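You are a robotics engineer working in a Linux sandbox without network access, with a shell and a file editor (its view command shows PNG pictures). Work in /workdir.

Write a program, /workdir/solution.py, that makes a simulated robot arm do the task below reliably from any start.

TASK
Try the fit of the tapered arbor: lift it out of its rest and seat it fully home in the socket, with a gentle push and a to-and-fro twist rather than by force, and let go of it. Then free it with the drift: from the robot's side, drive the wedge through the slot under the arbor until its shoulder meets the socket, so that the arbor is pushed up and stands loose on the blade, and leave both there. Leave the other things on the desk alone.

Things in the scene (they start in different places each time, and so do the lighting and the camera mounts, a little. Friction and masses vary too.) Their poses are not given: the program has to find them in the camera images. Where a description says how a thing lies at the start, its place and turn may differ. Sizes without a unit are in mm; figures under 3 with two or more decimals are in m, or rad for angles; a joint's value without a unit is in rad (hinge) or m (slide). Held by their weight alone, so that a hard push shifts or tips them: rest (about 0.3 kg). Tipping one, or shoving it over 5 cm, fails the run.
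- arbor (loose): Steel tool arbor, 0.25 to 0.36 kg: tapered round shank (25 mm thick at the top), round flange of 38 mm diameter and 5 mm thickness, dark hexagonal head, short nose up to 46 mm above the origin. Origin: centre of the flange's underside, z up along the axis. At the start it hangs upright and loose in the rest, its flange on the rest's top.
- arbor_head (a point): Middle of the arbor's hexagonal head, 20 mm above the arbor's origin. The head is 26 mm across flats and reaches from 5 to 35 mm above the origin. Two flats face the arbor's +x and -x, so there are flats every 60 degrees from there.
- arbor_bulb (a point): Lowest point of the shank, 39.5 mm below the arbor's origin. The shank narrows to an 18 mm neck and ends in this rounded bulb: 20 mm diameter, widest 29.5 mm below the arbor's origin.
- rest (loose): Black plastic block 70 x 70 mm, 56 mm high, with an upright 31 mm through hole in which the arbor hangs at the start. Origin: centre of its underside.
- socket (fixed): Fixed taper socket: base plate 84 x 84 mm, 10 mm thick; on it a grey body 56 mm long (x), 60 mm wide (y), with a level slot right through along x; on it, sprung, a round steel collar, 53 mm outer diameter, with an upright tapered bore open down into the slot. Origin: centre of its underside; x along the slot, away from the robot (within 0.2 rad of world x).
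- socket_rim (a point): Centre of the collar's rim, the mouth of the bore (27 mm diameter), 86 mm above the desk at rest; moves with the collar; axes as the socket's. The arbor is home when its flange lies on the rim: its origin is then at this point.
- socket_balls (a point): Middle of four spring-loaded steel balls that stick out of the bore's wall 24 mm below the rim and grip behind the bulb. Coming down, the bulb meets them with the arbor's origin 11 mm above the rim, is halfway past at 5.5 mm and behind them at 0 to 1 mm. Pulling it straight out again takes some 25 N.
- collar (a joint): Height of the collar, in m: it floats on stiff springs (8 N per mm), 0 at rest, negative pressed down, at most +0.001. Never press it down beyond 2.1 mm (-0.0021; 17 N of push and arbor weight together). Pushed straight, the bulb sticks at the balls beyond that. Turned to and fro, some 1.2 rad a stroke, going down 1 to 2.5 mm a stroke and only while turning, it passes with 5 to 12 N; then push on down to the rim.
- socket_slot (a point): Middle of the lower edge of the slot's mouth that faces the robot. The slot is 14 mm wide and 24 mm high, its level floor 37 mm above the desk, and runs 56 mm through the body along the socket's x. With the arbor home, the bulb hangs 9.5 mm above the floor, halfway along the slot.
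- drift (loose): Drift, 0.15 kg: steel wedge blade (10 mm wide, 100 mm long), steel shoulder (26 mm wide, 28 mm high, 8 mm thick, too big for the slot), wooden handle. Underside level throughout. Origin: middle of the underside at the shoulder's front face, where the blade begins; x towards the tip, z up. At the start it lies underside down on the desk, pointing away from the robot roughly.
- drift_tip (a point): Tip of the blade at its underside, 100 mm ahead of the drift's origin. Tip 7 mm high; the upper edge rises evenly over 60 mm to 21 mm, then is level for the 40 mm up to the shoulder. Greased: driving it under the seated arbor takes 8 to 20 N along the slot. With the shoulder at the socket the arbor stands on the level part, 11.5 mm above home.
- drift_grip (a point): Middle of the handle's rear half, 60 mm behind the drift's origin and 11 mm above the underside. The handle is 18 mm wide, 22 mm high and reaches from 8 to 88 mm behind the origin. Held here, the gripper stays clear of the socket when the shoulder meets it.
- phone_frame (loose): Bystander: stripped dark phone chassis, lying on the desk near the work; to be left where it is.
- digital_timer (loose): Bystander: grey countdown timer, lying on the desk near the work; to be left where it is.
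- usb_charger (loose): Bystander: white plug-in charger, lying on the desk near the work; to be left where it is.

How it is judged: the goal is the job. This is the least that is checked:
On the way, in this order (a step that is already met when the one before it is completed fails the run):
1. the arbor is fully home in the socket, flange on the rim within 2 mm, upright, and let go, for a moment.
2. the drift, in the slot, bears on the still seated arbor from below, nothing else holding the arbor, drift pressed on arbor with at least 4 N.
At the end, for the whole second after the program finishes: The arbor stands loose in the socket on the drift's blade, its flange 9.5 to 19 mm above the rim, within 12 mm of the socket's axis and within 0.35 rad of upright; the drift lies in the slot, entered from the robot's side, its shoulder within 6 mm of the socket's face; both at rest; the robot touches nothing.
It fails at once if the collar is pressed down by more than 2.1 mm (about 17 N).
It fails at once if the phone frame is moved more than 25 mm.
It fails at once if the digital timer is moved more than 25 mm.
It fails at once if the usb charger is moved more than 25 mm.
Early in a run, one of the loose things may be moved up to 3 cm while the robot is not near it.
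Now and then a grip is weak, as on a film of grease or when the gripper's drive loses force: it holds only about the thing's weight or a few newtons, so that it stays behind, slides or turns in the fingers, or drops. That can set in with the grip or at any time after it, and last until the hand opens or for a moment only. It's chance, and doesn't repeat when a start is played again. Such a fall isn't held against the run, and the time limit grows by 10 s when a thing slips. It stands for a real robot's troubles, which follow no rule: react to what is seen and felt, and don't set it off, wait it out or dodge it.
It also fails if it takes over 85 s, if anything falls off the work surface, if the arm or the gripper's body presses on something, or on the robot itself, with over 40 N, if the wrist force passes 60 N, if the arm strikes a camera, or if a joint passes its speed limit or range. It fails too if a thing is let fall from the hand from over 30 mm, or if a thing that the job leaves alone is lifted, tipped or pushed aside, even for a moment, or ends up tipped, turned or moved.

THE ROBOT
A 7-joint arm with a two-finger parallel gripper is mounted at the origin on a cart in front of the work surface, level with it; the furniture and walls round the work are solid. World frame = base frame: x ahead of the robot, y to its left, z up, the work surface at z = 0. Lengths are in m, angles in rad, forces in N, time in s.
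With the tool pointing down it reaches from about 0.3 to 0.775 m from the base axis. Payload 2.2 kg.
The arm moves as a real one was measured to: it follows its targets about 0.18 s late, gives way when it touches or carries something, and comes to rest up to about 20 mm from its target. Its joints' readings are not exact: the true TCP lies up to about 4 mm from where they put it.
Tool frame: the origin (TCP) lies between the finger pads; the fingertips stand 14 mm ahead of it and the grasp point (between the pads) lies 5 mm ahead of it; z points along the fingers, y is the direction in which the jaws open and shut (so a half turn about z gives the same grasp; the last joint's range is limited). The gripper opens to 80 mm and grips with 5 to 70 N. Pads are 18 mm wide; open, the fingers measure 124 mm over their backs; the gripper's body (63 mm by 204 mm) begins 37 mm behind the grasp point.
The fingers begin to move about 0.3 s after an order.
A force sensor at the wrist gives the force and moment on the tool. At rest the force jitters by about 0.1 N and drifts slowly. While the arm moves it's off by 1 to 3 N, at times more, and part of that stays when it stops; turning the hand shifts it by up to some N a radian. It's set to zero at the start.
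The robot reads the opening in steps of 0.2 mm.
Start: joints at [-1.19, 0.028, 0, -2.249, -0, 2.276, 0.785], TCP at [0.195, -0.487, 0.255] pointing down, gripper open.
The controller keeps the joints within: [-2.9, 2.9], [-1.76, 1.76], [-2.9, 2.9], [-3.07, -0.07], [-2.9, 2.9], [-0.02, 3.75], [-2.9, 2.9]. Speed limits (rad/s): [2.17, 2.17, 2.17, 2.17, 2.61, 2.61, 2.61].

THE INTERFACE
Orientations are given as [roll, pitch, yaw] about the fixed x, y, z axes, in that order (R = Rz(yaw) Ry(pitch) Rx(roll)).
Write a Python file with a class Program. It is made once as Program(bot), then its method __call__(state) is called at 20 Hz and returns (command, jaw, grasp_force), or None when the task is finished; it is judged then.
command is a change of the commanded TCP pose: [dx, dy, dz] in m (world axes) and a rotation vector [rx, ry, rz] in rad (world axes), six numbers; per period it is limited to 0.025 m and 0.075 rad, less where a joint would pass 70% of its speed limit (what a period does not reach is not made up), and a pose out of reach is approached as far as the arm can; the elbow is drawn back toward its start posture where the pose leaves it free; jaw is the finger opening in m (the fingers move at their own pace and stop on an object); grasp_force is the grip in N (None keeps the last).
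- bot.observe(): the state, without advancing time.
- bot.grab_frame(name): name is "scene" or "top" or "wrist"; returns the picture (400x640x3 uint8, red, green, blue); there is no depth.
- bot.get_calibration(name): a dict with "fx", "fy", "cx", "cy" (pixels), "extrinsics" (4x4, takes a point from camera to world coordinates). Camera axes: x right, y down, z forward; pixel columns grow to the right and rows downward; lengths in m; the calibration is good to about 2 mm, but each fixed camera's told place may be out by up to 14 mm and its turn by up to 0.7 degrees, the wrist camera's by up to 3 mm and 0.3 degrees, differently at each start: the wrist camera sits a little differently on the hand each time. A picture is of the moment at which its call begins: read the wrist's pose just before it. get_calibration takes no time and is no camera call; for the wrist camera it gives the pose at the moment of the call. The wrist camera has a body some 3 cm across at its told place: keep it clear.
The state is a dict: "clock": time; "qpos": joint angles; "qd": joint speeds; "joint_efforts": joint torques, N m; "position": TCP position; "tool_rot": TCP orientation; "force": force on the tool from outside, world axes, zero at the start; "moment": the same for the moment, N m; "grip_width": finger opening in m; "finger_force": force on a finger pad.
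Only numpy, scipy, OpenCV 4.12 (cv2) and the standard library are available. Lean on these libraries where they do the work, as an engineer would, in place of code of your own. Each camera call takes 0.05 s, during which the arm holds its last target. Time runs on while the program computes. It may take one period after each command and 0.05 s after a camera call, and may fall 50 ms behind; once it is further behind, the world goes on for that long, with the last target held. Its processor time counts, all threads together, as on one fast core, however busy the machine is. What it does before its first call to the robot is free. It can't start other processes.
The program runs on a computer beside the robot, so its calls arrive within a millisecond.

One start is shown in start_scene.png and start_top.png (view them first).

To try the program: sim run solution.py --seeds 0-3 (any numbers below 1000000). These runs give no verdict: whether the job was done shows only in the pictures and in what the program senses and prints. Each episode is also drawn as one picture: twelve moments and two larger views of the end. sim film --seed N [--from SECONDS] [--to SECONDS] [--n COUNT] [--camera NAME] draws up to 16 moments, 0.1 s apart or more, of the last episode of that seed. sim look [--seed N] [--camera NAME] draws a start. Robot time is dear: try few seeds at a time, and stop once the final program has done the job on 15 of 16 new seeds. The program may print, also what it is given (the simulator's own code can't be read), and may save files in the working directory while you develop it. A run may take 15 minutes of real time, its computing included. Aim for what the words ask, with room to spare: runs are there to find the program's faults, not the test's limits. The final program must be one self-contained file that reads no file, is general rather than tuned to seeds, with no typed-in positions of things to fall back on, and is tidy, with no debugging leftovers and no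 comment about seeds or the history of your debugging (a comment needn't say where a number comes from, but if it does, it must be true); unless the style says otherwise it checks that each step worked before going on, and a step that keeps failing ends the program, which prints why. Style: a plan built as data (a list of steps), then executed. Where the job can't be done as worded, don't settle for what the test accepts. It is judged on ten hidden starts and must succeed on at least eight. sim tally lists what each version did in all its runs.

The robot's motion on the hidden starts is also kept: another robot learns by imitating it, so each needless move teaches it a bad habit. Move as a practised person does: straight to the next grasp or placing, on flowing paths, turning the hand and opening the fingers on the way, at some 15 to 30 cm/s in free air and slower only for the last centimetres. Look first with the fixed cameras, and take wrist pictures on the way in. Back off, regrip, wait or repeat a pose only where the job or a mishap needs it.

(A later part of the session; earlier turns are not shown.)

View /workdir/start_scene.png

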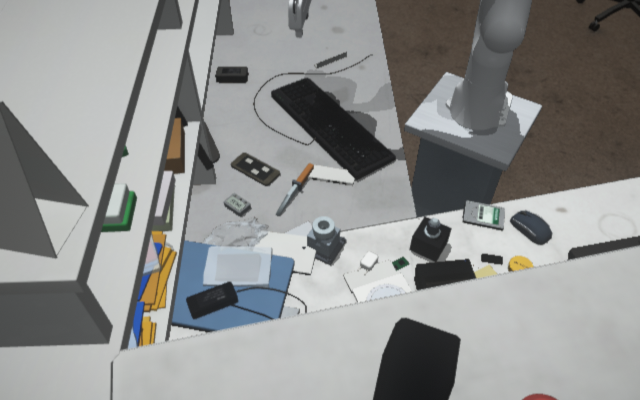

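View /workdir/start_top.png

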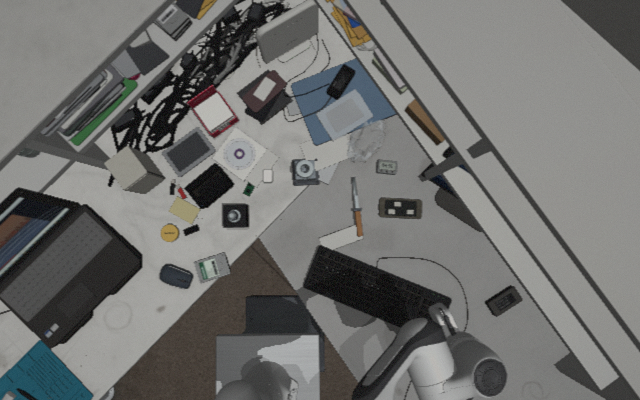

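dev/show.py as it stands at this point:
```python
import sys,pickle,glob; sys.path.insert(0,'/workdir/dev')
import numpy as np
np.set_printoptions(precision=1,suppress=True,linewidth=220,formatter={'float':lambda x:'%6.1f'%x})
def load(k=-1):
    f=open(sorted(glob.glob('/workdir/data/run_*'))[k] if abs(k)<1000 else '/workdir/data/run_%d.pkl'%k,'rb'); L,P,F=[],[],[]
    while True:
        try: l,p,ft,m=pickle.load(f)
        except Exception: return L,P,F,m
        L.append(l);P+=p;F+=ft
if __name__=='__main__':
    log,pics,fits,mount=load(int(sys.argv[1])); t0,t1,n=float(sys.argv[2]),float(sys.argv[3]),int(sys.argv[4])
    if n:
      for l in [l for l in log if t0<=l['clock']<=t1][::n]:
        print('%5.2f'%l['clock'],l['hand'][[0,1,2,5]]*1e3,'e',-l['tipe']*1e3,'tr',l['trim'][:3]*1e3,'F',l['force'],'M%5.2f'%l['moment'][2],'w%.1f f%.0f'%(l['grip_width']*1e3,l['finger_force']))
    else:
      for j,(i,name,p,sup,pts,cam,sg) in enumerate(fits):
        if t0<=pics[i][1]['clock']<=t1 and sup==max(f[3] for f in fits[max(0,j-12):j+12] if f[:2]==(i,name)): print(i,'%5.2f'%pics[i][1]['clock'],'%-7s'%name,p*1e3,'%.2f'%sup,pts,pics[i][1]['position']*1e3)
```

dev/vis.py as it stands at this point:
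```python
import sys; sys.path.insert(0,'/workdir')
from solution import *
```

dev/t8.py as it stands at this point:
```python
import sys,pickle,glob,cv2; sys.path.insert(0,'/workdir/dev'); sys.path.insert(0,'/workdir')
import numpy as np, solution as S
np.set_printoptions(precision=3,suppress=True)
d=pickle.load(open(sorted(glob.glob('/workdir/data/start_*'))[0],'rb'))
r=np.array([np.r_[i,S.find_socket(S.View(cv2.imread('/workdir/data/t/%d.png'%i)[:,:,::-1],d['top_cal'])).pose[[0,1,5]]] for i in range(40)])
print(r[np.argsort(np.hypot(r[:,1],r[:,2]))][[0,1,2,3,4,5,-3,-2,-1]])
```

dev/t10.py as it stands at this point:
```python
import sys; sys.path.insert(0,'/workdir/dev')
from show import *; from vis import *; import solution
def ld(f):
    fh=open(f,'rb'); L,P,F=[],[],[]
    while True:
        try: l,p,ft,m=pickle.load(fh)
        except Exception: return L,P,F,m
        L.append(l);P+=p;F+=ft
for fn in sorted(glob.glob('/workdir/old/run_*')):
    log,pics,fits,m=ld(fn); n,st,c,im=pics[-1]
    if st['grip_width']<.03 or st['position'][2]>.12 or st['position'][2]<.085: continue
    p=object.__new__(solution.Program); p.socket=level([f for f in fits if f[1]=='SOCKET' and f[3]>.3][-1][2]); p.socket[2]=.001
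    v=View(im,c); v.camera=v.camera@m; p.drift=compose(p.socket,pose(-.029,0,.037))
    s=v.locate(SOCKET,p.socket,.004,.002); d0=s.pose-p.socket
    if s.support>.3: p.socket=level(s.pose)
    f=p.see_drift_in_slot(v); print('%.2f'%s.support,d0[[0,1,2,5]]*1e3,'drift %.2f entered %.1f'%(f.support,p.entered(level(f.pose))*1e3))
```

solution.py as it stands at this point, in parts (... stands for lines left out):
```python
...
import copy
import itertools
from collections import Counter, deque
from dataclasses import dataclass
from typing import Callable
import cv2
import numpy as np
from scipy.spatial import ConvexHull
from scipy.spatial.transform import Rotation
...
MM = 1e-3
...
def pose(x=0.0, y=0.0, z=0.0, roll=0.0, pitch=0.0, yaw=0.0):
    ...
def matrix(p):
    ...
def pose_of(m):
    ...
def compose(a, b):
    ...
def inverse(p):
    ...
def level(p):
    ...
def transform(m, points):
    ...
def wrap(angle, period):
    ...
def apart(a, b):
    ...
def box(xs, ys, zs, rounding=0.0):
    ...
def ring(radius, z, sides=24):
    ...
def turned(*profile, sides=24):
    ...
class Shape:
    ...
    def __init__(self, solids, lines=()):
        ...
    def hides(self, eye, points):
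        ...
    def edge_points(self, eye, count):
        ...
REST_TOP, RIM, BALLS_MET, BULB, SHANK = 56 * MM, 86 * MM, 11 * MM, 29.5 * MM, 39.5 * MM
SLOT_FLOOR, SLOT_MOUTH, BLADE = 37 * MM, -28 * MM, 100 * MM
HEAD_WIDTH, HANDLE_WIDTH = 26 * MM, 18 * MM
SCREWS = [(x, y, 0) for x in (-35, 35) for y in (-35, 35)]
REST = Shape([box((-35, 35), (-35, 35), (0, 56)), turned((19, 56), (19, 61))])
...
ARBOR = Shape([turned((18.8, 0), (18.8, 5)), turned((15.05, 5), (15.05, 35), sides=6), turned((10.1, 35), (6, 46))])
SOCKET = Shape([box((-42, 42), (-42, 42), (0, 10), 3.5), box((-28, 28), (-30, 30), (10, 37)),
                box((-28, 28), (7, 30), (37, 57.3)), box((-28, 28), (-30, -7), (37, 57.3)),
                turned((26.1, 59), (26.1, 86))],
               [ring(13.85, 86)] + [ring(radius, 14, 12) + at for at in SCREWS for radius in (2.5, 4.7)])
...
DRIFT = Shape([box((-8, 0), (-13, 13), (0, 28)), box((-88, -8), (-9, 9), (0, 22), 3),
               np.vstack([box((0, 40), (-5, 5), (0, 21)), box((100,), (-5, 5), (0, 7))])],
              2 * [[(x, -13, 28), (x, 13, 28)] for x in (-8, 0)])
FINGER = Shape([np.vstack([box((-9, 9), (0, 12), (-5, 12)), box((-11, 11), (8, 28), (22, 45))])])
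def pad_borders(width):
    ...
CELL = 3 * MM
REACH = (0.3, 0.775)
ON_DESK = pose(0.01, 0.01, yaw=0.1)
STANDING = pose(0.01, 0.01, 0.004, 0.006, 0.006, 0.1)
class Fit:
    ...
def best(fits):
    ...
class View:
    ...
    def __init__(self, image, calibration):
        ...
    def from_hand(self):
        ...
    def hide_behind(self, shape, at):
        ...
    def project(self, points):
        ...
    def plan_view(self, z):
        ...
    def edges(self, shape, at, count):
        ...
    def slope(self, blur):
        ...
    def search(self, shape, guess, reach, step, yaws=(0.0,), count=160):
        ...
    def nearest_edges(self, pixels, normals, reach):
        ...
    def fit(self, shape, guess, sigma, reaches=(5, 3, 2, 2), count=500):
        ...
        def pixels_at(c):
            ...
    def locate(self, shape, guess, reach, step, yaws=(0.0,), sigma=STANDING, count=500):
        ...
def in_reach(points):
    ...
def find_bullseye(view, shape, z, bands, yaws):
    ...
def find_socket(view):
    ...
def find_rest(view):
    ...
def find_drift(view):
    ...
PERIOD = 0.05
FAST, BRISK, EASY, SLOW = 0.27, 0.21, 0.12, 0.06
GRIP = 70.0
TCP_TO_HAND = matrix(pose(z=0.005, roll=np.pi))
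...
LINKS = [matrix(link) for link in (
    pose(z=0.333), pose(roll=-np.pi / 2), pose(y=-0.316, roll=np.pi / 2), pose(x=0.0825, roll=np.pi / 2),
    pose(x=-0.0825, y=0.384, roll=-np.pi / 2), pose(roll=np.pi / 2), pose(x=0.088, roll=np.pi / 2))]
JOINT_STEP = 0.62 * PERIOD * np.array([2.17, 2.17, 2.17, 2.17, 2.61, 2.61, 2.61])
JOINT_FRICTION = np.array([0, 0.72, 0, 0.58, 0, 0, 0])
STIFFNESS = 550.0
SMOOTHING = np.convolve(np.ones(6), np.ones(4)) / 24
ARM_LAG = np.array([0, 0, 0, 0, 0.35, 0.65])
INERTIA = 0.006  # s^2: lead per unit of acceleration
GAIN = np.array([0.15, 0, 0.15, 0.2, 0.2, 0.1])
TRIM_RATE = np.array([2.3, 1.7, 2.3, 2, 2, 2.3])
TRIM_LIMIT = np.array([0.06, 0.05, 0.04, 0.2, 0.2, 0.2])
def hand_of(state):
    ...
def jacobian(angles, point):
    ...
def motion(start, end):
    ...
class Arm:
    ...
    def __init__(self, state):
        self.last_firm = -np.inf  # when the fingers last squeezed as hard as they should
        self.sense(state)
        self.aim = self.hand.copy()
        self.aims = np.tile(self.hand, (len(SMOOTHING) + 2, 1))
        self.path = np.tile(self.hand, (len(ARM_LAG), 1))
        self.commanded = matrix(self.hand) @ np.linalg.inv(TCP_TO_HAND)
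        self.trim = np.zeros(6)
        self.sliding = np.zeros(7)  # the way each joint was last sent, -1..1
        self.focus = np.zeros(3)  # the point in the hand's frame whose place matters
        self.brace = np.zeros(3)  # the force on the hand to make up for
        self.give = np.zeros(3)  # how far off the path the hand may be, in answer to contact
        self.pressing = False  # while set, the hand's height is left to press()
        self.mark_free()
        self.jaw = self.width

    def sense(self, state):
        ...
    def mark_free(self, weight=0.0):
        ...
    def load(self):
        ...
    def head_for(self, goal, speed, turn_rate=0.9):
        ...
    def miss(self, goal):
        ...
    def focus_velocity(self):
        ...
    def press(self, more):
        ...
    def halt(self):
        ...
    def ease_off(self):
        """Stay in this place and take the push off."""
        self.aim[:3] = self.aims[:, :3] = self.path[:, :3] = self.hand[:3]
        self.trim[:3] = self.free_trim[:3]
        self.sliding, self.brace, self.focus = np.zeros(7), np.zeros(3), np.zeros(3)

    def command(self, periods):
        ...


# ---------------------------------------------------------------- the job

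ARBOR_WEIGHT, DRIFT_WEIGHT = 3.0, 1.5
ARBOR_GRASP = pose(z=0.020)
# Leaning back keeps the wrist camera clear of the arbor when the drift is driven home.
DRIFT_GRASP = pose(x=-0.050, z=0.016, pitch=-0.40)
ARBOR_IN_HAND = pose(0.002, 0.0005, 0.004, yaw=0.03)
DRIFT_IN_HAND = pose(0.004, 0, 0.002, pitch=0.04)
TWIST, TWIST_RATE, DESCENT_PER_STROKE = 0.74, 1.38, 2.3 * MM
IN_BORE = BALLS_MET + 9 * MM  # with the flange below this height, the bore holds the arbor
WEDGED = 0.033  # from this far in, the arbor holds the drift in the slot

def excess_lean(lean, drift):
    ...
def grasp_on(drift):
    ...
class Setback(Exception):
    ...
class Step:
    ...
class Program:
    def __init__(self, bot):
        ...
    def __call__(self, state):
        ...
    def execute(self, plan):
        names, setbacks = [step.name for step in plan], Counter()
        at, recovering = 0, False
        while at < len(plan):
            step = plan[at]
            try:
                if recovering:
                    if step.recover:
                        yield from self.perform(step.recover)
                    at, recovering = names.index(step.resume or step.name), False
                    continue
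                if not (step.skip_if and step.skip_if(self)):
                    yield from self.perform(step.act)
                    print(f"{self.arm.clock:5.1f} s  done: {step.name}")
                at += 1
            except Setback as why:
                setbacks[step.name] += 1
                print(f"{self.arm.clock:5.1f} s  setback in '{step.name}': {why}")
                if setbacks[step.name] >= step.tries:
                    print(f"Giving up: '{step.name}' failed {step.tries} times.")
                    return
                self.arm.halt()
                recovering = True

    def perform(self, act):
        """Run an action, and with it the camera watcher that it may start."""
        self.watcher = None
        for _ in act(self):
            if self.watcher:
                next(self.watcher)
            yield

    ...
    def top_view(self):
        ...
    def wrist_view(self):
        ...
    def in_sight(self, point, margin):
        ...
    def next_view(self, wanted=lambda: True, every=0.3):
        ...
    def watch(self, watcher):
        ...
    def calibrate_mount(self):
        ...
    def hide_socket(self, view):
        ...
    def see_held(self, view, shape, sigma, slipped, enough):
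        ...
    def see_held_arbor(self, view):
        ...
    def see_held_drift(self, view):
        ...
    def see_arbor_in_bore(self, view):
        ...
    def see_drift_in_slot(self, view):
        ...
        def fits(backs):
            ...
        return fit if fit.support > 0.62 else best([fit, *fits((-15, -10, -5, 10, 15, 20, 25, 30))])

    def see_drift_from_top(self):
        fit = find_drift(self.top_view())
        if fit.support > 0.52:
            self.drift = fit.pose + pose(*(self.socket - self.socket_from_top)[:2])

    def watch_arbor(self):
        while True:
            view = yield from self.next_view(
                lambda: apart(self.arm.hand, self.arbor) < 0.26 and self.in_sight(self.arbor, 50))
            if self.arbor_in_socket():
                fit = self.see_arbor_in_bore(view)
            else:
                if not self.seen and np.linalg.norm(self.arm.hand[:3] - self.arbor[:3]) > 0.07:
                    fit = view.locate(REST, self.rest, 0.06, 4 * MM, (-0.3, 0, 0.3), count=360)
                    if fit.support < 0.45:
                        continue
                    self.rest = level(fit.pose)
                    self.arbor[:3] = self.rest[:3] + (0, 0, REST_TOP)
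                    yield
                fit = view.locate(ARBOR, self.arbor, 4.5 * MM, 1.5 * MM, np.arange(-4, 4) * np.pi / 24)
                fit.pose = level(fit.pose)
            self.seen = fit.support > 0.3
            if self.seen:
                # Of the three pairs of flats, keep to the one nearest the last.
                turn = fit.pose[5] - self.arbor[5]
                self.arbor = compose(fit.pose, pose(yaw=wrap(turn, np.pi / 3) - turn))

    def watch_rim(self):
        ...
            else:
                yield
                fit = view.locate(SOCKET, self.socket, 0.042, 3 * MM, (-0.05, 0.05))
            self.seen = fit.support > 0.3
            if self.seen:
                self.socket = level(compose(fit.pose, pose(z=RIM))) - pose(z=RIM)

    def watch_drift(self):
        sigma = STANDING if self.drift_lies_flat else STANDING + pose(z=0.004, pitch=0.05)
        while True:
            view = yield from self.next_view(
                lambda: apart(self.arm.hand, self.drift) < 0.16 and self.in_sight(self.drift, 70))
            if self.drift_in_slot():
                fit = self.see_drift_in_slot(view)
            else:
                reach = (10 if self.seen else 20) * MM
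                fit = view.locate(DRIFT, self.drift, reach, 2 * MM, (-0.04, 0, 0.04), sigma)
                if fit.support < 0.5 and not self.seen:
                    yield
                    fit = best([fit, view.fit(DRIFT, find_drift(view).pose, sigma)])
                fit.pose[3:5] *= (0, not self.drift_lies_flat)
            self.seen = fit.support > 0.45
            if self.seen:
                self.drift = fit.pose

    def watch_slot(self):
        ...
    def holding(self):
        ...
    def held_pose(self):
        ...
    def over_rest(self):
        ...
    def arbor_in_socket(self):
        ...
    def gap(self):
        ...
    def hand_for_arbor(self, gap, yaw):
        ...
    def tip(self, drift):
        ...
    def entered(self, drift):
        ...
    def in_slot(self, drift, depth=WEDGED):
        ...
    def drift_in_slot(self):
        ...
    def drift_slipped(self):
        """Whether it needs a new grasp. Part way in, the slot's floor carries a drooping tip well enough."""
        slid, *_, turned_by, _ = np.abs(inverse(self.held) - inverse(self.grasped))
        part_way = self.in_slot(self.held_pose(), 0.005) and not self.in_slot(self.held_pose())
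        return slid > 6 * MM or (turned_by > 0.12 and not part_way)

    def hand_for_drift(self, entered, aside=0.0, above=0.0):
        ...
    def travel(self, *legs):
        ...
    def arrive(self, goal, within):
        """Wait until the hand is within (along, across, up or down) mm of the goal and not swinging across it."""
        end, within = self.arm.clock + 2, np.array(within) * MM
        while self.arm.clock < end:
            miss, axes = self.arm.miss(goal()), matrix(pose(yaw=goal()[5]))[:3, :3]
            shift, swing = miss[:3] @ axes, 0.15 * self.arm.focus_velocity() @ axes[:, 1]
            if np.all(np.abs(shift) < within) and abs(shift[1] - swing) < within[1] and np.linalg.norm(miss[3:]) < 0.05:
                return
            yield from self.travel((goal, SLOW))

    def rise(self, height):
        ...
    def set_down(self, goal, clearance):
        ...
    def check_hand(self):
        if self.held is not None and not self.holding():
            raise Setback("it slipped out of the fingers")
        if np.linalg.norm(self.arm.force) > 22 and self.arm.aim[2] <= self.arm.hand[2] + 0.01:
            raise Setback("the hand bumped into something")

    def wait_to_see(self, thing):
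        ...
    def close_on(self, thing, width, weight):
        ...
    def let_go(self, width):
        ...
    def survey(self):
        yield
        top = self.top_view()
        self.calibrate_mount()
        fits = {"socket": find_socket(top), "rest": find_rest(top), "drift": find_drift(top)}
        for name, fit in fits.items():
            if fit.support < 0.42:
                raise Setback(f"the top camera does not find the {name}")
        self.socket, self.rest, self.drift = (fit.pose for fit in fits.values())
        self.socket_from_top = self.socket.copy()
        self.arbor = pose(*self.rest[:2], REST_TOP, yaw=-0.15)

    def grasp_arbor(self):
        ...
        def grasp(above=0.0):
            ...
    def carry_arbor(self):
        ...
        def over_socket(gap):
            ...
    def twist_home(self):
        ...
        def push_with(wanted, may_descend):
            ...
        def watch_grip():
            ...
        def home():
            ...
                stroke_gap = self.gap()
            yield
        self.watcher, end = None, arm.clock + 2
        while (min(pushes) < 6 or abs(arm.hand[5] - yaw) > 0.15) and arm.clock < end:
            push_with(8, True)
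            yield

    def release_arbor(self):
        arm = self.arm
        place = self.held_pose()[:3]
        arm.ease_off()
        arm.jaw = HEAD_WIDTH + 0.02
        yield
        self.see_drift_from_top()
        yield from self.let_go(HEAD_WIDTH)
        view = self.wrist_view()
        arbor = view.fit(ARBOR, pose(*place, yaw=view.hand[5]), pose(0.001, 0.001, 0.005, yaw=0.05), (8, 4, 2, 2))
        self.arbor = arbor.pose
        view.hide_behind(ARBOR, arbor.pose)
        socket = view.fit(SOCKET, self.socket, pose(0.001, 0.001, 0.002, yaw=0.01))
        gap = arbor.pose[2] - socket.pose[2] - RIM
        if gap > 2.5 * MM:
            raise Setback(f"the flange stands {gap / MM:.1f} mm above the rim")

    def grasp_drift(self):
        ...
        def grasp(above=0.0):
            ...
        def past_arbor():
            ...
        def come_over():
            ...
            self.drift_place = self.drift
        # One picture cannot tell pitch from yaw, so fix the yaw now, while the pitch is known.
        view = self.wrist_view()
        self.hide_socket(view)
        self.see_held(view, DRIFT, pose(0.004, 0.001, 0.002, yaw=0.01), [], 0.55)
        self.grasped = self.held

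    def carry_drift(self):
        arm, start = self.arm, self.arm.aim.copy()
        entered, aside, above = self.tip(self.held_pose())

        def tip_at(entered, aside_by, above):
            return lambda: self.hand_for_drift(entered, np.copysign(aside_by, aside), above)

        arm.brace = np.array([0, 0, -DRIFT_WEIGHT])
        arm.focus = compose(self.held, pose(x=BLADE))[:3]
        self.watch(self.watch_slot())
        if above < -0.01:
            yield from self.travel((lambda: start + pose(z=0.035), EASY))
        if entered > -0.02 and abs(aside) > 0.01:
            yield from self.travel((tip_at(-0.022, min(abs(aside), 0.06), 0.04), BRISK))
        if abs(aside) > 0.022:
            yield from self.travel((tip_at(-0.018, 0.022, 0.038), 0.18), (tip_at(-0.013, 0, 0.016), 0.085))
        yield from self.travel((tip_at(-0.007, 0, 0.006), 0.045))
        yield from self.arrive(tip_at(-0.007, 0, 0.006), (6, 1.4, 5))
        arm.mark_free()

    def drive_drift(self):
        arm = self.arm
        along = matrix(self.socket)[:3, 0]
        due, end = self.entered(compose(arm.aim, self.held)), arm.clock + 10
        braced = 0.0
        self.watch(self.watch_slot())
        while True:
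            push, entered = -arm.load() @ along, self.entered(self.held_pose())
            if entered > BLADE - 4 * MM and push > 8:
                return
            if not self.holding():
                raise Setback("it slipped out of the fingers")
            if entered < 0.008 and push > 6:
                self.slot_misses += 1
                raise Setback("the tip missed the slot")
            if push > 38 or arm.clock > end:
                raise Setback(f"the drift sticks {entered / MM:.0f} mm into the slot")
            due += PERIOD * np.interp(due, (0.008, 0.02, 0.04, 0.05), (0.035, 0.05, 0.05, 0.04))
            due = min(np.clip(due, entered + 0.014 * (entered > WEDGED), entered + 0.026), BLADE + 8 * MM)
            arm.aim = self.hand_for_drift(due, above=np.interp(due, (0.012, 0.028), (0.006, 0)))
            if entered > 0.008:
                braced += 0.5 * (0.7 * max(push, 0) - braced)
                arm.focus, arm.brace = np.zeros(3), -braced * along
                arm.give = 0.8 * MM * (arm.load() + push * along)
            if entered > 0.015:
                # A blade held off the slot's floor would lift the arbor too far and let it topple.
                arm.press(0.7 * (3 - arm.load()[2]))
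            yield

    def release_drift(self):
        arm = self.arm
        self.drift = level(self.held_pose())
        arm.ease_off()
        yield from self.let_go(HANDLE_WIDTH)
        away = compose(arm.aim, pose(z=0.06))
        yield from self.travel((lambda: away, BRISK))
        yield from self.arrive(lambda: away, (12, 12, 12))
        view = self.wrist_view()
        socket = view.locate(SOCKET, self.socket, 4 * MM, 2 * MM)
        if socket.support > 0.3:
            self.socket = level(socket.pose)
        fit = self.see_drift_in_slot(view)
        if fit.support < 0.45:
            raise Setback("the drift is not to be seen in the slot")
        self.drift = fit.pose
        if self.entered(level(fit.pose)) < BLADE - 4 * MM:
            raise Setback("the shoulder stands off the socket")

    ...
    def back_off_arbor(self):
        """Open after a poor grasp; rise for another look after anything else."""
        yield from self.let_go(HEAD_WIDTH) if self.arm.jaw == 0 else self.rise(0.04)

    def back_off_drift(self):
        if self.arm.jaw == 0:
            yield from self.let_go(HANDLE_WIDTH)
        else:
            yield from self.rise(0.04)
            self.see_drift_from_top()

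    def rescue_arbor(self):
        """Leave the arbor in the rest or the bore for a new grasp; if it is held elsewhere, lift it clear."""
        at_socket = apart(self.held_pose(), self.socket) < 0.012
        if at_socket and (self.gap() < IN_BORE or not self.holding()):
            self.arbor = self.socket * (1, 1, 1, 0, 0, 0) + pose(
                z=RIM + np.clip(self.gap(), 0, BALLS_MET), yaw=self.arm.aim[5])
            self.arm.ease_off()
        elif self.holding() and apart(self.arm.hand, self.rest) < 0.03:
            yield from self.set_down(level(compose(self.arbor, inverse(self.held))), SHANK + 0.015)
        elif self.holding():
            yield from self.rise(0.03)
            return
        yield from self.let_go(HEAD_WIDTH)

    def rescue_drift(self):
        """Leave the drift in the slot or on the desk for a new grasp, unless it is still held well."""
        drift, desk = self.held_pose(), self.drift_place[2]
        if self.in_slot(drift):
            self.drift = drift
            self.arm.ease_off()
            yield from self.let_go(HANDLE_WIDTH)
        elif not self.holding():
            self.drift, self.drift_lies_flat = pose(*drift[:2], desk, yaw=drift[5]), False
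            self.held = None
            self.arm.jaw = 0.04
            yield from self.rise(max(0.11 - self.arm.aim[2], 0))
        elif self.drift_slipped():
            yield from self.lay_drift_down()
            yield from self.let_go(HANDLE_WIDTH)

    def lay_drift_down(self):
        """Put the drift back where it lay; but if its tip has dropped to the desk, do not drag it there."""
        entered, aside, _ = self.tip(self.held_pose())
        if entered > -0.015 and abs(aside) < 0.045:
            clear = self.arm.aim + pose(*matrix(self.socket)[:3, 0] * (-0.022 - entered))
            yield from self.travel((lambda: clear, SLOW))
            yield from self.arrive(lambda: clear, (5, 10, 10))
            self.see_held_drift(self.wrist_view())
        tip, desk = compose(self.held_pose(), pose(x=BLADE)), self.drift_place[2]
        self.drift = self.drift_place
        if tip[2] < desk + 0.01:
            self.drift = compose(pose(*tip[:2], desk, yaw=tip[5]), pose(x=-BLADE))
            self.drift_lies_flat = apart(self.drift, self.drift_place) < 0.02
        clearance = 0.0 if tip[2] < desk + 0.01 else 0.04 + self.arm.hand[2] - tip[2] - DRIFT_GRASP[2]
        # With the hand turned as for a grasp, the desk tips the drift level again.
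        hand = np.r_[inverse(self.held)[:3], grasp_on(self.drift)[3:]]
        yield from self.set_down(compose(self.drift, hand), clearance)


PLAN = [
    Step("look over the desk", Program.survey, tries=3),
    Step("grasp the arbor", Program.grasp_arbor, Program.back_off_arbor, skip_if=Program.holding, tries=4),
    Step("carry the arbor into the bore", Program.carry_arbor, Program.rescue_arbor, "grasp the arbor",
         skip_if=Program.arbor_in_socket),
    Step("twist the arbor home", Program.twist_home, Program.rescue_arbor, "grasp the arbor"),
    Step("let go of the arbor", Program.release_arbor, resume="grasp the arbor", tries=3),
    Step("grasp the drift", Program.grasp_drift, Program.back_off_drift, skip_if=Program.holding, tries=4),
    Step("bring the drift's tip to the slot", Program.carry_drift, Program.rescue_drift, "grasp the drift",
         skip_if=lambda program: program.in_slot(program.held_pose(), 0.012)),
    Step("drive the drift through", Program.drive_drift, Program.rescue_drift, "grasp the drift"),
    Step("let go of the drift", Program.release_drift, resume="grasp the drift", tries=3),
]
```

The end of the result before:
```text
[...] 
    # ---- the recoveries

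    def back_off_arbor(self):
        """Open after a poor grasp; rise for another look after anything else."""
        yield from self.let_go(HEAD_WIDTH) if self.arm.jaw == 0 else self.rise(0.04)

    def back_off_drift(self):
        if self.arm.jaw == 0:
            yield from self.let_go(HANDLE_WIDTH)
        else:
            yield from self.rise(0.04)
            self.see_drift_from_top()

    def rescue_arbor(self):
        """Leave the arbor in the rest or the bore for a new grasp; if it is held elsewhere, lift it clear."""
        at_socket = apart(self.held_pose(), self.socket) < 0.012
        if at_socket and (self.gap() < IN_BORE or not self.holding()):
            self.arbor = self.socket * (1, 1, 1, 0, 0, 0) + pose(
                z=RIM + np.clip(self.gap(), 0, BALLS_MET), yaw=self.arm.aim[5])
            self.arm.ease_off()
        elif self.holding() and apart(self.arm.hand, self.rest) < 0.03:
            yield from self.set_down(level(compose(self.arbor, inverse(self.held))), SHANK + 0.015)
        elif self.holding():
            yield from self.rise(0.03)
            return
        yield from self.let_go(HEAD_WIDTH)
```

```bash
cd /workdir && python3 - <<'E'
s=open('solution.py').read()
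def rep(a,b,n=1):
    global s
    assert s.count(a)==n,(s.count(a),a)
    s=s.replace(a,b)
rep("if np.linalg.norm(self.arm.force) > 22 and self.arm.aim[2] <= self.arm.hand[2] + 0.01:","if np.linalg.norm(self.arm.force) > 22 and self.arm.clock > self.arm.last_eased + 0.6:")
rep('''        self.last_firm = -np.inf  # when the fingers last squeezed as hard as they should
''','''        self.last_firm = -np.inf  # when the fingers last squeezed as hard as they should
        self.last_eased = -np.inf
''')
rep('''        self.trim[:3] = self.free_trim[:3]
''','''        self.trim[:3], self.last_eased = self.free_trim[:3], self.clock
''')
rep('''        drift, desk = self.held_pose(), self.drift_place[2]
''','''        if self.held is None:
            return
        drift, desk = self.held_pose(), self.drift_place[2]
''')
rep("                if fit.support < 0.5 and not self.seen:\n","                if not self.seen:\n")
open('solution.py','w').write(s)
E
cp data/run_* old/; cat > dev/t12.py <<'E'
import sys,time; sys.path.insert(0,'/workdir/dev')
from show import *; from vis import *
def ld(f):
    fh=open(f,'rb'); L,P,F=[],[],[]
    while True:
        try: l,p,ft,m=pickle.load(fh)
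        except Exception: return L,P,F,m
        L.append(l);P+=p;F+=ft
rng=np.random.default_rng(0)
for fn in sorted(glob.glob('/workdir/old/run_*'))[2:]:
    log,pics,fits,m=ld(fn); d={}
    for f in fits:
        if f[1]=='DRIFT' and pics[f[0]][0]=='wrist':
            if f[2][0]<.2: break
            if f[0] not in d or f[3]>d[f[0]][3]: d[f[0]]=f
    if not d: continue
    true=list(d.values())[-1][2]; a=rng.uniform(0,6.3); g=level(true)+pose(.035*np.cos(a),.035*np.sin(a),yaw=rng.uniform(-.2,.2)); seen=False; out=[]
    for i in d:
        v=View(pics[i][3],pics[i][2]); v.camera=v.camera@m; hand=hand_of(pics[i][1])
        for side, yaw in ((1, 0), (-1, np.pi)): v.hide_behind(FINGER, compose(hand, pose(y=side * pics[i][1]["grip_width"] / 2, yaw=yaw)))
        t0=time.process_time()
        f=v.locate(DRIFT,g,.01 if seen else .02,.002,(-.04,0,.04))
        if not seen: f=best([f,v.fit(DRIFT,find_drift(v).pose,STANDING)])
        seen=f.support>.45
        if seen: g=level(f.pose)
        out.append('%.2f:%.0f'%(f.support,apart(g,true)*1e3))
    print(' '.join(out))
E
python3 dev/t12.py
```

```text
0.85:27
0.69:31 0.23:31 0.58:5 0.65:4 0.73:3 0.75:1 0.85:0 0.75:0
0.82:23 0.81:7 0.65:5 0.66:4 0.78:2 0.88:1 0.84:0 0.80:0
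0.88:32 0.26:32 0.48:7 0.78:3 0.87:1 0.80:0 0.80:0
0.85:25 0.71:10 0.79:6 0.74:4 0.82:2 0.83:1 0.84:0 0.79:0
0.84:72 0.03:72 0.71:6 0.78:6 0.77:4 0.86:1 0.85:0 0.80:0
0.88:25 0.50:14 0.80:5 0.78:4 0.77:2 0.83:1 0.81:0 0.80:0
0.66:31 0.26:31 0.77:7 0.76:4 0.80:2 0.87:1 0.86:0 0.82:0
0.85:12 0.55:5 0.73:5 0.65:4 0.77:2 0.75:1 0.73:0 0.74:0
0.88:25 0.82:7 0.80:5 0.80:4 0.81:2 0.82:1 0.71:0 0.81:0
0.88:9 0.68:7 0.74:5 0.70:4 0.70:2 0.80:1 0.78:0 0.79:0
0.69:39 0.24:39 0.60:8 0.70:7 0.68:5 0.71:2 0.82:0 0.73:0
0.84:24
0.77:17 0.54:7 0.48:4 0.67:3 0.74:1 0.71:1 0.60:0 0.70:0
0.96:23 0.48:13 0.62:6 0.66:5 0.72:2 0.75:1 0.75:0 0.75:0
0.96:29 0.33:29
0.73:24 0.38:24 0.75:5 0.74:4 0.81:3 0.83:1 0.81:1 0.76:0
0.66:23 0.79:7 0.78:8 0.80:5 0.84:2 0.84:0 0.87:0 0.87:0
0.72:12 0.25:12
0.70:17 0.25:17 0.51:15 0.48:8 0.63:3 0.71:2 0.70:1 0.67:0
0.66:32 0.77:8 0.72:7 0.71:5 0.81:3 0.87:1 0.89:0 0.80:0
0.58:39 0.31:39 0.76:10 0.63:9 0.58:5 0.69:2 0.82:0 0.77:0
0.85:18 0.14:18 0.84:5 0.76:4 0.83:2 0.79:0 0.79:0 0.79:0
0.61:19 0.73:8 0.73:7 0.74:5 0.77:3 0.82:1 0.74:0 0.72:0
```

```bash
cd /workdir && cat > dev/t13.py <<'E'
import sys,time; sys.path.insert(0,'/workdir/dev')
from show import *; from vis import *
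def ld(f):
    fh=open(f,'rb'); L,P,F=[],[],[]
    while True:
        try: l,p,ft,m=pickle.load(fh)
        except Exception: return L,P,F,m
        L.append(l);P+=p;F+=ft
pts=np.vstack([ring(r,z,36) for r,z in ((15,35),(15,25),(10,35),(8,41),(6,46),(3,46))])*1e-3
for fn in sorted(glob.glob('/workdir/%s/run_*'%sys.argv[1]))[-16:]:
    log,pics,fits,m=ld(fn); n,st,c,im=pics[-1]
    if st['position'][2]>.12 or st['position'][2]<.085: continue
    cam=(np.linalg.inv(matrix(hand_of(st)))@np.array(c['extrinsics'])@m)[:3,3]
    so=level([f for f in fits if f[1]=='SOCKET' and f[3]>.3][-1][2]); so[2]=0
    A=transform(matrix(compose(so,pose(-.003,0,.0973,pitch=-.14))),pts)
    r=[(np.linalg.norm(A-transform(matrix(l['hand']),cam),axis=1).min(),l) for l in log[-90:]]
    d,l=min(r,key=lambda x:x[0]); print('%.1f mm'%(d*1e3),'pitch %.3f'%l['hand'][4],(transform(matrix(l['hand']),cam)-so[:3])*1e3)
E
python3 dev/t13.py old
```

```text
29.1 mm pitch -0.363 [ -32.6   21.4  157.4]
29.8 mm pitch -0.361 [ -33.3   22.1  156.5]
32.6 mm pitch -0.366 [ -32.7   20.8  163.8]
29.1 mm pitch -0.380 [ -28.2   25.6  158.3]
28.2 mm pitch -0.351 [ -31.1   24.2  154.4]
32.7 mm pitch -0.391 [ -37.6   18.7  158.9]
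30.2 mm pitch -0.371 [ -34.2   20.3  157.7]
30.6 mm pitch -0.391 [ -33.0   25.4  155.5]
26.2 mm pitch -0.364 [ -33.7   15.2  154.4]
29.2 mm pitch -0.396 [ -34.4   15.0  159.5]
30.1 mm pitch -0.363 [ -35.2   17.3  158.9]
24.5 mm pitch -0.334 [ -26.3   18.6  158.1]
```

```bash
cd /workdir && python3 - <<'E'
s=open('solution.py').read()
def rep(a,b,n=1):
    global s
    assert s.count(a)==n,(s.count(a),a)
    s=s.replace(a,b)
rep("DRIFT_GRASP = pose(x=-0.050, z=0.016, pitch=-0.40)","DRIFT_GRASP = pose(x=-0.050, z=0.016, pitch=-0.43)")
rep('''        yield from self.let_go(HEAD_WIDTH) if self.arm.jaw == 0 else self.rise(0.04)

    def back_off_drift(self):
''','''        if self.arm.jaw == 0:
            yield from self.let_go(HEAD_WIDTH)
        else:
            yield from self.rise(0.04)

    def back_off_drift(self):
        """Open after a poor grasp; rise for another look, from the top as well, after anything else."""
''')
rep('''            self.arbor = self.socket * (1, 1, 1, 0, 0, 0) + pose(
                z=RIM + np.clip(self.gap(), 0, BALLS_MET), yaw=self.arm.aim[5])
''','''            height = self.socket[2] + RIM + np.clip(self.gap(), 0, BALLS_MET)
            self.arbor = pose(*self.socket[:2], height, yaw=self.arm.aim[5])
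''')
rep('''        self.arbor = pose(*self.rest[:2], REST_TOP, yaw=-0.15)
''','''        # The flats are too small to make out from the top; the wrist camera takes the pair nearest this yaw.
        self.arbor = pose(*self.rest[:2], REST_TOP, yaw=-0.15)
''')
rep('''        if gap > 2.5 * MM:
            raise Setback(f"the flange stands {gap / MM:.1f} mm above the rim")
''','''        self.report(f"the flange is seen {gap / MM:.1f} mm above the rim")
        if gap > 2.5 * MM:
            raise Setback("the arbor is not home")
''')
rep('''        self.drift = fit.pose
        if self.entered(level(fit.pose)) < BLADE - 4 * MM:
            raise Setback("the shoulder stands off the socket")
''','''        self.drift, gap = fit.pose, BLADE - self.entered(level(fit.pose))
        self.report(f"the shoulder is seen {gap / MM:.1f} mm from the socket")
        if gap > 4 * MM:
            raise Setback("the drift is not right in")
''')
rep('''print(f"{self.arm.clock:5.1f} s  done: {step.name}")''','''self.report(f"done: {step.name}")''')
rep('''print(f"{self.arm.clock:5.1f} s  setback in '{step.name}': {why}")''','''self.report(f"setback in '{step.name}': {why}")''')
rep('''print(f"Giving up: '{step.name}' failed {step.tries} times.")''','''self.report(f"giving up: '{step.name}' failed {step.tries} times")''')
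rep('''    def perform(self, act):''','''    def report(self, text):
        print(f"{self.arm.clock:5.1f} s  {text}")

    def perform(self, act):''')
rep('''            shift, swing = miss[:3] @ axes, 0.15 * self.arm.focus_velocity() @ axes[:, 1]
            if np.all(np.abs(shift) < within) and abs(shift[1] - swing) < within[1] and np.linalg.norm(miss[3:]) < 0.05:
''','''            now, soon = np.abs([miss[:3], miss[:3] - 0.15 * self.arm.focus_velocity()] @ axes)
            if np.all(now < within) and soon[1] < within[1] and np.linalg.norm(miss[3:]) < 0.05:
''')
rep('''        slid, *_, turned_by, _ = np.abs(inverse(self.held) - inverse(self.grasped))
''','''        slid, turned_by = np.abs(inverse(self.held) - inverse(self.grasped))[[0, 4]]
''')
rep('''        tip, desk = compose(self.held_pose(), pose(x=BLADE)), self.drift_place[2]
        self.drift = self.drift_place
        if tip[2] < desk + 0.01:
            self.drift = compose(pose(*tip[:2], desk, yaw=tip[5]), pose(x=-BLADE))
            self.drift_lies_flat = apart(self.drift, self.drift_place) < 0.02
        clearance = 0.0 if tip[2] < desk + 0.01 else 0.04 + self.arm.hand[2] - tip[2] - DRIFT_GRASP[2]
''','''        tip, desk = compose(self.held_pose(), pose(x=BLADE)), self.drift_place[2]
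        if tip[2] < desk + 0.01:
            self.drift, clearance = compose(pose(*tip[:2], desk, yaw=tip[5]), pose(x=-BLADE)), 0.0
            self.drift_lies_flat &= apart(self.drift, self.drift_place) < 0.02
        else:
            self.drift, clearance = self.drift_place, 0.04 + self.arm.hand[2] - tip[2] - DRIFT_GRASP[2]
''')
rep('''    def watch_arbor(self):
''','''    def watch_arbor(self):
        """Follow the arbor in the rest or the bore; whenever it is lost from view, look for the rest first."""
''')
rep('''    def watch_drift(self):
''','''    def watch_drift(self):
        """Follow the drift on the desk or in the slot; whenever it is lost from view, search the whole picture."""
''')
rep('''    def drive_drift(self):
''','''    def drive_drift(self):
        """Push along the slot, giving way sideways, until the shoulder stops the drift."""
''')
rep('''    def carry_drift(self):
''','''    def carry_drift(self):
        """Sweep the tip round the socket's near corner and down to the slot, with the socket in view."""
''')
rep('''    def release_arbor(self):
''','''    def release_arbor(self):
        """Open, looking for the drift meanwhile, and check that the flange lies on the rim."""
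''')
rep('''    def release_drift(self):
''','''    def release_drift(self):
        """Open, draw back, and check that the shoulder has stayed at the socket."""
''')
rep('''        self.sliding = np.zeros(7)''','''        self.sliding = np.zeros(7)''')
open('solution.py','w').write(s)
E
python3 -m pyflakes solution.py 2>&1 | head; awk 'length>120{print FILENAME":"FNR": "length}' solution.py; python3 - <<'E'
import ast,re
s=open('/workdir/solution.py').read(); t=ast.parse(s)
names=[n.name for n in ast.walk(t) if isinstance(n,(ast.FunctionDef,ast.ClassDef))]+[n.id for n in ast.walk(t) if isinstance(n,ast.Name) and isinstance(n.ctx,ast.Store)]+[n.attr for n in ast.walk(t) if isinstance(n,ast.Attribute) and isinstance(n.ctx,ast.Store)]
print({n for n in names if len(re.findall(r'\b%s\b'%n,s))<2})
E
sed -n 330,585p solution.py; sim run solution.py --seeds 100-103
```

```text
{'__call__'}
    wood = (red > 1.22 * green + 4) & (green > 1.08 * blue) & (red > 1.5 * blue + 4) & in_reach(grid)
    _, labels, stats, _ = cv2.connectedComponentsWithStats(wood.astype(np.uint8))
    fits = []
    for label in np.flatnonzero(stats[1:, cv2.CC_STAT_AREA] > 60) + 1:
        cells = grid[labels == label][:, :2]
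        spread, axes = np.linalg.eigh(np.cov(cells.T))
        width, length = np.sqrt(12 * np.abs(spread))
        if 0.055 < length < 0.11 and width < 0.035:
            for ahead in (axes[:, 1], -axes[:, 1]):
                guess = pose(*(cells.mean(0) + 0.048 * ahead), yaw=np.arctan2(ahead[1], ahead[0]))
                guess = view.search(DRIFT, guess, 8 * MM, 2 * MM, (-0.04, 0, 0.04))
                fits.append(view.fit(DRIFT, guess, ON_DESK, (3, 2), 300))
    return best(fits)


# ---------------------------------------------------------------- motion

PERIOD = 0.05
FAST, BRISK, EASY, SLOW = 0.27, 0.21, 0.12, 0.06
GRIP = 70.0
TCP_TO_HAND = matrix(pose(z=0.005, roll=np.pi))
# Each joint's frame in the one before it, at joint angle zero.
LINKS = [matrix(link) for link in (
    pose(z=0.333), pose(roll=-np.pi / 2), pose(y=-0.316, roll=np.pi / 2), pose(x=0.0825, roll=np.pi / 2),
    pose(x=-0.0825, y=0.384, roll=-np.pi / 2), pose(roll=np.pi / 2), pose(x=0.088, roll=np.pi / 2))]
JOINT_STEP = 0.62 * PERIOD * np.array([2.17, 2.17, 2.17, 2.17, 2.61, 2.61, 2.61])
JOINT_FRICTION = np.array([0, 0.72, 0, 0.58, 0, 0, 0])
STIFFNESS = 550.0
SMOOTHING = np.convolve(np.ones(6), np.ones(4)) / 24
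ARM_LAG = np.array([0, 0, 0, 0, 0.35, 0.65])
INERTIA = 0.006  # s^2: lead per unit of acceleration
GAIN = np.array([0.15, 0, 0.15, 0.2, 0.2, 0.1])
TRIM_RATE = np.array([2.3, 1.7, 2.3, 2, 2, 2.3])
TRIM_LIMIT = np.array([0.06, 0.05, 0.04, 0.2, 0.2, 0.2])


def hand_of(state):
    return pose_of(matrix(np.r_[state["position"], state["tool_rot"]]) @ TCP_TO_HAND)


def jacobian(angles, point):
    frame, columns = np.eye(4), []
    for link, angle in zip(LINKS, angles):
        frame = frame @ link @ matrix(pose(yaw=angle))
        columns.append(np.r_[np.cross(frame[:3, 2], point - frame[:3, 3]), frame[:3, 2]])
    return np.array(columns).T


def motion(start, end):
    """The shift and the rotation vector from one 4x4 pose to another."""
    return np.r_[end[:3, 3] - start[:3, 3], Rotation.from_matrix(end[:3, :3] @ start[:3, :3].T).as_rotvec()]


class Arm:
    """Makes the hand follow `aim` on a smoothed path, making up for the arm's friction and softness."""

    def __init__(self, state):
        self.last_firm = -np.inf  # when the fingers last squeezed as hard as they should
        self.last_eased = -np.inf
        self.sense(state)
        self.aim = self.hand.copy()
        self.aims = np.tile(self.hand, (len(SMOOTHING) + 2, 1))
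        self.path = np.tile(self.hand, (len(ARM_LAG), 1))
        self.commanded = matrix(self.hand) @ np.linalg.inv(TCP_TO_HAND)
        self.trim = np.zeros(6)
        self.sliding = np.zeros(7)  # the way each joint was last sent, -1..1
        self.focus = np.zeros(3)  # the point in the hand's frame whose place matters
        self.brace = np.zeros(3)  # the force on the hand to make up for
        self.give = np.zeros(3)  # how far off the path the hand may be, in answer to contact
        self.pressing = False  # while set, the hand's height is left to press()
        self.mark_free()
        self.jaw = self.width

    def sense(self, state):
        self.clock = state["clock"]
        self.hand = hand_of(state)
        self.force = np.array(state["force"])
        self.width, self.squeeze = state["grip_width"], state["finger_force"]
        if self.squeeze > 0.7 * GRIP:
            self.last_firm = self.clock
        to_hand = jacobian(state["qpos"], state["position"])
        self.to_joints, self.velocity = np.linalg.pinv(to_hand), to_hand @ state["qd"]

    def mark_free(self, weight=0.0):
        """Note the force and the trim just before contact; weight is that of a thing about to be taken."""
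        self.free_force, self.free_trim = self.force - (0, 0, weight), self.trim.copy()

    def load(self):
        return self.force - self.free_force

    def head_for(self, goal, speed, turn_rate=0.9):
        """Move the aim one period towards the goal; True once it is there."""
        way = goal - self.aim
        periods = max(np.linalg.norm(way[:3]) / speed, np.linalg.norm(way[3:]) / turn_rate) / PERIOD
        self.aim = self.aim + way / max(periods, 1)
        return periods <= 1

    def miss(self, goal):
        """The change of pose from the hand to the goal, its shift taken at the focus."""
        return np.r_[transform(matrix(goal), self.focus) - transform(matrix(self.hand), self.focus),
                     goal[3:] - self.hand[3:]]

    def focus_velocity(self):
        return self.velocity[:3] + np.cross(self.velocity[3:], matrix(self.hand)[:3, :3] @ self.focus)

    def press(self, more):
        """Work towards pressing down by so many newtons more."""
        self.pressing = True
        self.trim[2] -= 2.4 * MM * PERIOD * more

    def halt(self):
        """Drop the rest of the path, and take the push off if the hand bears on something."""
        self.aim = self.path[0].copy()
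        self.aims[:] = self.aim
        if np.linalg.norm(self.load()) > 5:
            self.ease_off()

    def ease_off(self):
        """Stay in this place and take the push off."""
        self.aim[:3] = self.aims[:, :3] = self.path[:, :3] = self.hand[:3]
        self.trim[:3], self.last_eased = self.free_trim[:3], self.clock
        self.sliding, self.brace, self.focus = np.zeros(7), np.zeros(3), np.zeros(3)

    def command(self, periods):
        """The next command, so many periods after the last one."""
        self.aims = np.vstack([self.aim, self.aims[:-1]])
        point, last, last_but_one = (np.roll(np.r_[SMOOTHING, 0, 0], k) @ self.aims for k in range(3))
        self.path = np.vstack([point] + [last] * (periods - 1) + [self.path])[:len(ARM_LAG)]
        error = self.miss(ARM_LAG @ self.path)
        error[:3] += self.give
        error[2] *= not self.pressing
        pace = (self.path[3] - self.path[5]) / (2 * PERIOD)
        calm = 1 / (1 + np.r_[[pace[:3] @ pace[:3] / 0.12 ** 2] * 3, (pace[3:] / 0.3) ** 2])
        correction = calm * TRIM_RATE * PERIOD * min(periods, 2) * error
        self.trim = np.clip(self.trim + correction, -TRIM_LIMIT, TRIM_LIMIT)
        if not self.pressing:
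            turns = self.to_joints @ motion(matrix(last), matrix(point + correction))
            self.sliding += (np.sign(turns) - self.sliding) * (1 - np.exp(-np.abs(turns) / 0.004))
        self.give, self.pressing = np.zeros(3), False
        friction = (self.to_joints.T @ (JOINT_FRICTION * self.sliding))[:3]
        lead = (friction - self.brace) / STIFFNESS + INERTIA * (point - 2 * last + last_but_one)[:3] / PERIOD ** 2
        target = point + GAIN * error + self.trim + pose(*lead)
        step = motion(self.commanded, matrix(target) @ np.linalg.inv(TCP_TO_HAND))
        # What the controller would cut off is lost, so stay inside its limits and catch up later.
        step /= max(1, np.linalg.norm(step[:3]) / 0.02, np.linalg.norm(step[3:]) / 0.074,
                    np.max(np.abs(self.to_joints @ step) / JOINT_STEP))
        self.commanded[:3, 3] += step[:3]
        self.commanded[:3, :3] = Rotation.from_rotvec(step[3:]).as_matrix() @ self.commanded[:3, :3]
        return step, self.jaw, GRIP


# ---------------------------------------------------------------- the job

ARBOR_WEIGHT, DRIFT_WEIGHT = 3.0, 1.5
ARBOR_GRASP = pose(z=0.020)
# Leaning back keeps the wrist camera clear of the arbor when the drift is driven home.
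DRIFT_GRASP = pose(x=-0.050, z=0.016, pitch=-0.43)
ARBOR_IN_HAND = pose(0.002, 0.0005, 0.004, yaw=0.03)
DRIFT_IN_HAND = pose(0.004, 0, 0.002, pitch=0.04)
TWIST, TWIST_RATE, DESCENT_PER_STROKE = 0.74, 1.38, 2.3 * MM
IN_BORE = BALLS_MET + 9 * MM  # with the flange below this height, the bore holds the arbor
WEDGED = 0.033  # from this far in, the arbor holds the drift in the slot


def excess_lean(lean, drift):
    """By how much that backward lean at the drift's handle would overtax the wrist, which it does near the base."""
    distance = np.linalg.norm(compose(drift, DRIFT_GRASP)[:2])
    return max(lean - 0.345 - 1.6 * (distance - 0.39), 0)


def grasp_on(drift):
    """The hand's pose in the frame of a drift lying there; if it must lean less, it holds on further back."""
    less = excess_lean(-DRIFT_GRASP[4], drift)
    return DRIFT_GRASP + pose(x=-0.1 * less, pitch=less)


class Setback(Exception):
    """A step's check failed."""


@dataclass(frozen=True)
class Step:
    name: str
    act: Callable  # a generator that yields once per period and raises Setback if its check fails
    recover: Callable = None  # what to do after a setback
    resume: str = None  # the step to go on from after that; by default the same one
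    skip_if: Callable = None
    tries: int = 6


class Program:
    def __init__(self, bot):
        self.bot = bot
        self.arm = Arm(bot.observe())
        self.mount = np.eye(4)  # correction to the wrist camera's told pose
        self.socket = self.rest = self.arbor = self.drift = None  # poses as last seen
        self.socket_from_top = None
        self.held = self.grasped = None  # pose in the hand of what it holds: now, and when taken
        self.drift_place = None  # where the drift last lay on the desk
        self.drift_lies_flat = True
        self.slot_misses = 0
        self.watcher = None
        self.seen = False  # whether the watcher has found what it looks for
        self.last_picture = -np.inf
        self.steps = self.execute(PLAN)

    def __call__(self, state):
        periods = max(round((state["clock"] - self.arm.clock) / PERIOD), 1)
        self.arm.sense(state)
        if next(self.steps, "finished") == "finished":
            return None
        return self.arm.command(periods)

    def execute(self, plan):
        names, setbacks = [step.name for step in plan], Counter()
        at, recovering = 0, False
        while at < len(plan):
            step = plan[at]
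            try:
                if recovering:
                    if step.recover:
                        yield from self.perform(step.recover)
                    at, recovering = names.index(step.resume or step.name), False
                    continue
                if not (step.skip_if and step.skip_if(self)):
                    yield from self.perform(step.act)
                    self.report(f"done: {step.name}")
                at += 1
            except Setback as why:
                setbacks[step.name] += 1
                self.report(f"setback in '{step.name}': {why}")
                if setbacks[step.name] >= step.tries:
                    self.report(f"giving up: '{step.name}' failed {step.tries} times")
                    return
                self.arm.halt()
                recovering = True

    def report(self, text):
        print(f"{self.arm.clock:5.1f} s  {text}")

    def perform(self, act):
        """Run an action, and with it the camera watcher that it may start."""
        self.watcher = None
        for _ in act(self):
            if self.watcher:
                next(self.watcher)
            yield

    # ---- seeing

    def top_view(self):
        return View(self.bot.grab_frame("top"), self.bot.get_calibration("top"))

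    def wrist_view(self):
        state, calibration = self.bot.observe(), self.bot.get_calibration("wrist")
        view = View(self.bot.grab_frame("wrist"), calibration)
seed 100: ran (27.92 s, 0.17 s of it while the program computed)
  peaks (forces smoothed over 0.04 s; joint_speed as a share of its limit): {'wrist_N': 16.78, 'joint_speed': 0.54}
  printed:
      0.1 s  done: look over the desk
      4.8 s  done: grasp the arbor
      9.5 s  done: carry the arbor into the bore
     14.8 s  done: twist the arbor home
     15.2 s  the flange is seen -0.2 mm above the rim
     15.2 s  done: let go of the arbor
     18.9 s  done: grasp the drift
     21.9 s  done: bring the drift's tip to the slot
     25.4 s  done: drive the drift through
     26.5 s  the shoulder is seen -0.0 mm from the socket
     26.5 s  done: let go of the drift
seed 101: ran (26.95 s, 0.1 s of it while the program computed)
  peaks (forces smoothed over 0.04 s; joint_speed as a share of its limit): {'wrist_N': 22.35, 'joint_speed': 0.59}
  printed:
      0.1 s  done: look over the desk
      4.8 s  done: grasp the arbor
      9.1 s  done: carry the arbor into the bore
     14.3 s  done: twist the arbor home
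     14.8 s  the flange is seen 0.2 mm above the rim
     14.8 s  done: let go of the arbor
     18.6 s  done: grasp the drift
     21.1 s  done: bring the drift's tip to the slot
     24.4 s  done: drive the drift through
     25.6 s  the shoulder is seen 0.1 mm from the socket
     25.6 s  done: let go of the drift
seed 102: ran (28.37 s, 0.17 s of it while the program computed)
  peaks (forces smoothed over 0.04 s; joint_speed as a share of its limit): {'wrist_N': 18.25, 'joint_speed': 0.52}
  printed:
      0.1 s  done: look over the desk
      5.1 s  done: grasp the arbor
      8.9 s  done: carry the arbor into the bore
     15.5 s  done: twist the arbor home
     15.9 s  the flange is seen -2.7 mm above the rim
     15.9 s  done: let go of the arbor
     19.4 s  done: grasp the drift
     22.3 s  done: bring the drift's tip to the slot
     25.8 s  done: drive the drift through
     26.9 s  the shoulder is seen -0.1 mm from the socket
     26.9 s  done: let go of the drift
seed 103: ran (34.53 s, 0.08 s of it while the program computed)
  peaks (forces smoothed over 0.04 s; joint_speed as a share of its limit): {'wrist_N': 16.21, 'joint_speed': 0.53}
  printed:
      0.1 s  done: look over the desk
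      4.5 s  done: grasp the arbor
      8.8 s  done: carry the arbor into the bore
     13.5 s  done: twist the arbor home
     13.9 s  the flange is seen 1.1 mm above the rim
     13.9 s  done: let go of the arbor
     17.7 s  done: grasp the drift
     20.1 s  setback in 'bring the drift's tip to the slot': the drift slid or turned in the fingers
     25.2 s  done: grasp the drift
     28.6 s  done: bring the drift's tip to the slot
     32.0 s  done: drive the drift through
     33.2 s  the shoulder is seen -0.3 mm from the socket
     33.2 s  done: let go of the drift
seed 100 drawn, picture: /workdir/pics/film_35_100.png
seed 101 drawn, picture: /workdir/pics/film_35_101.png
seed 102 drawn, picture: /workdir/pics/film_35_102.png
seed 103 drawn, picture: /workdir/pics/film_35_103.png
4 run
```

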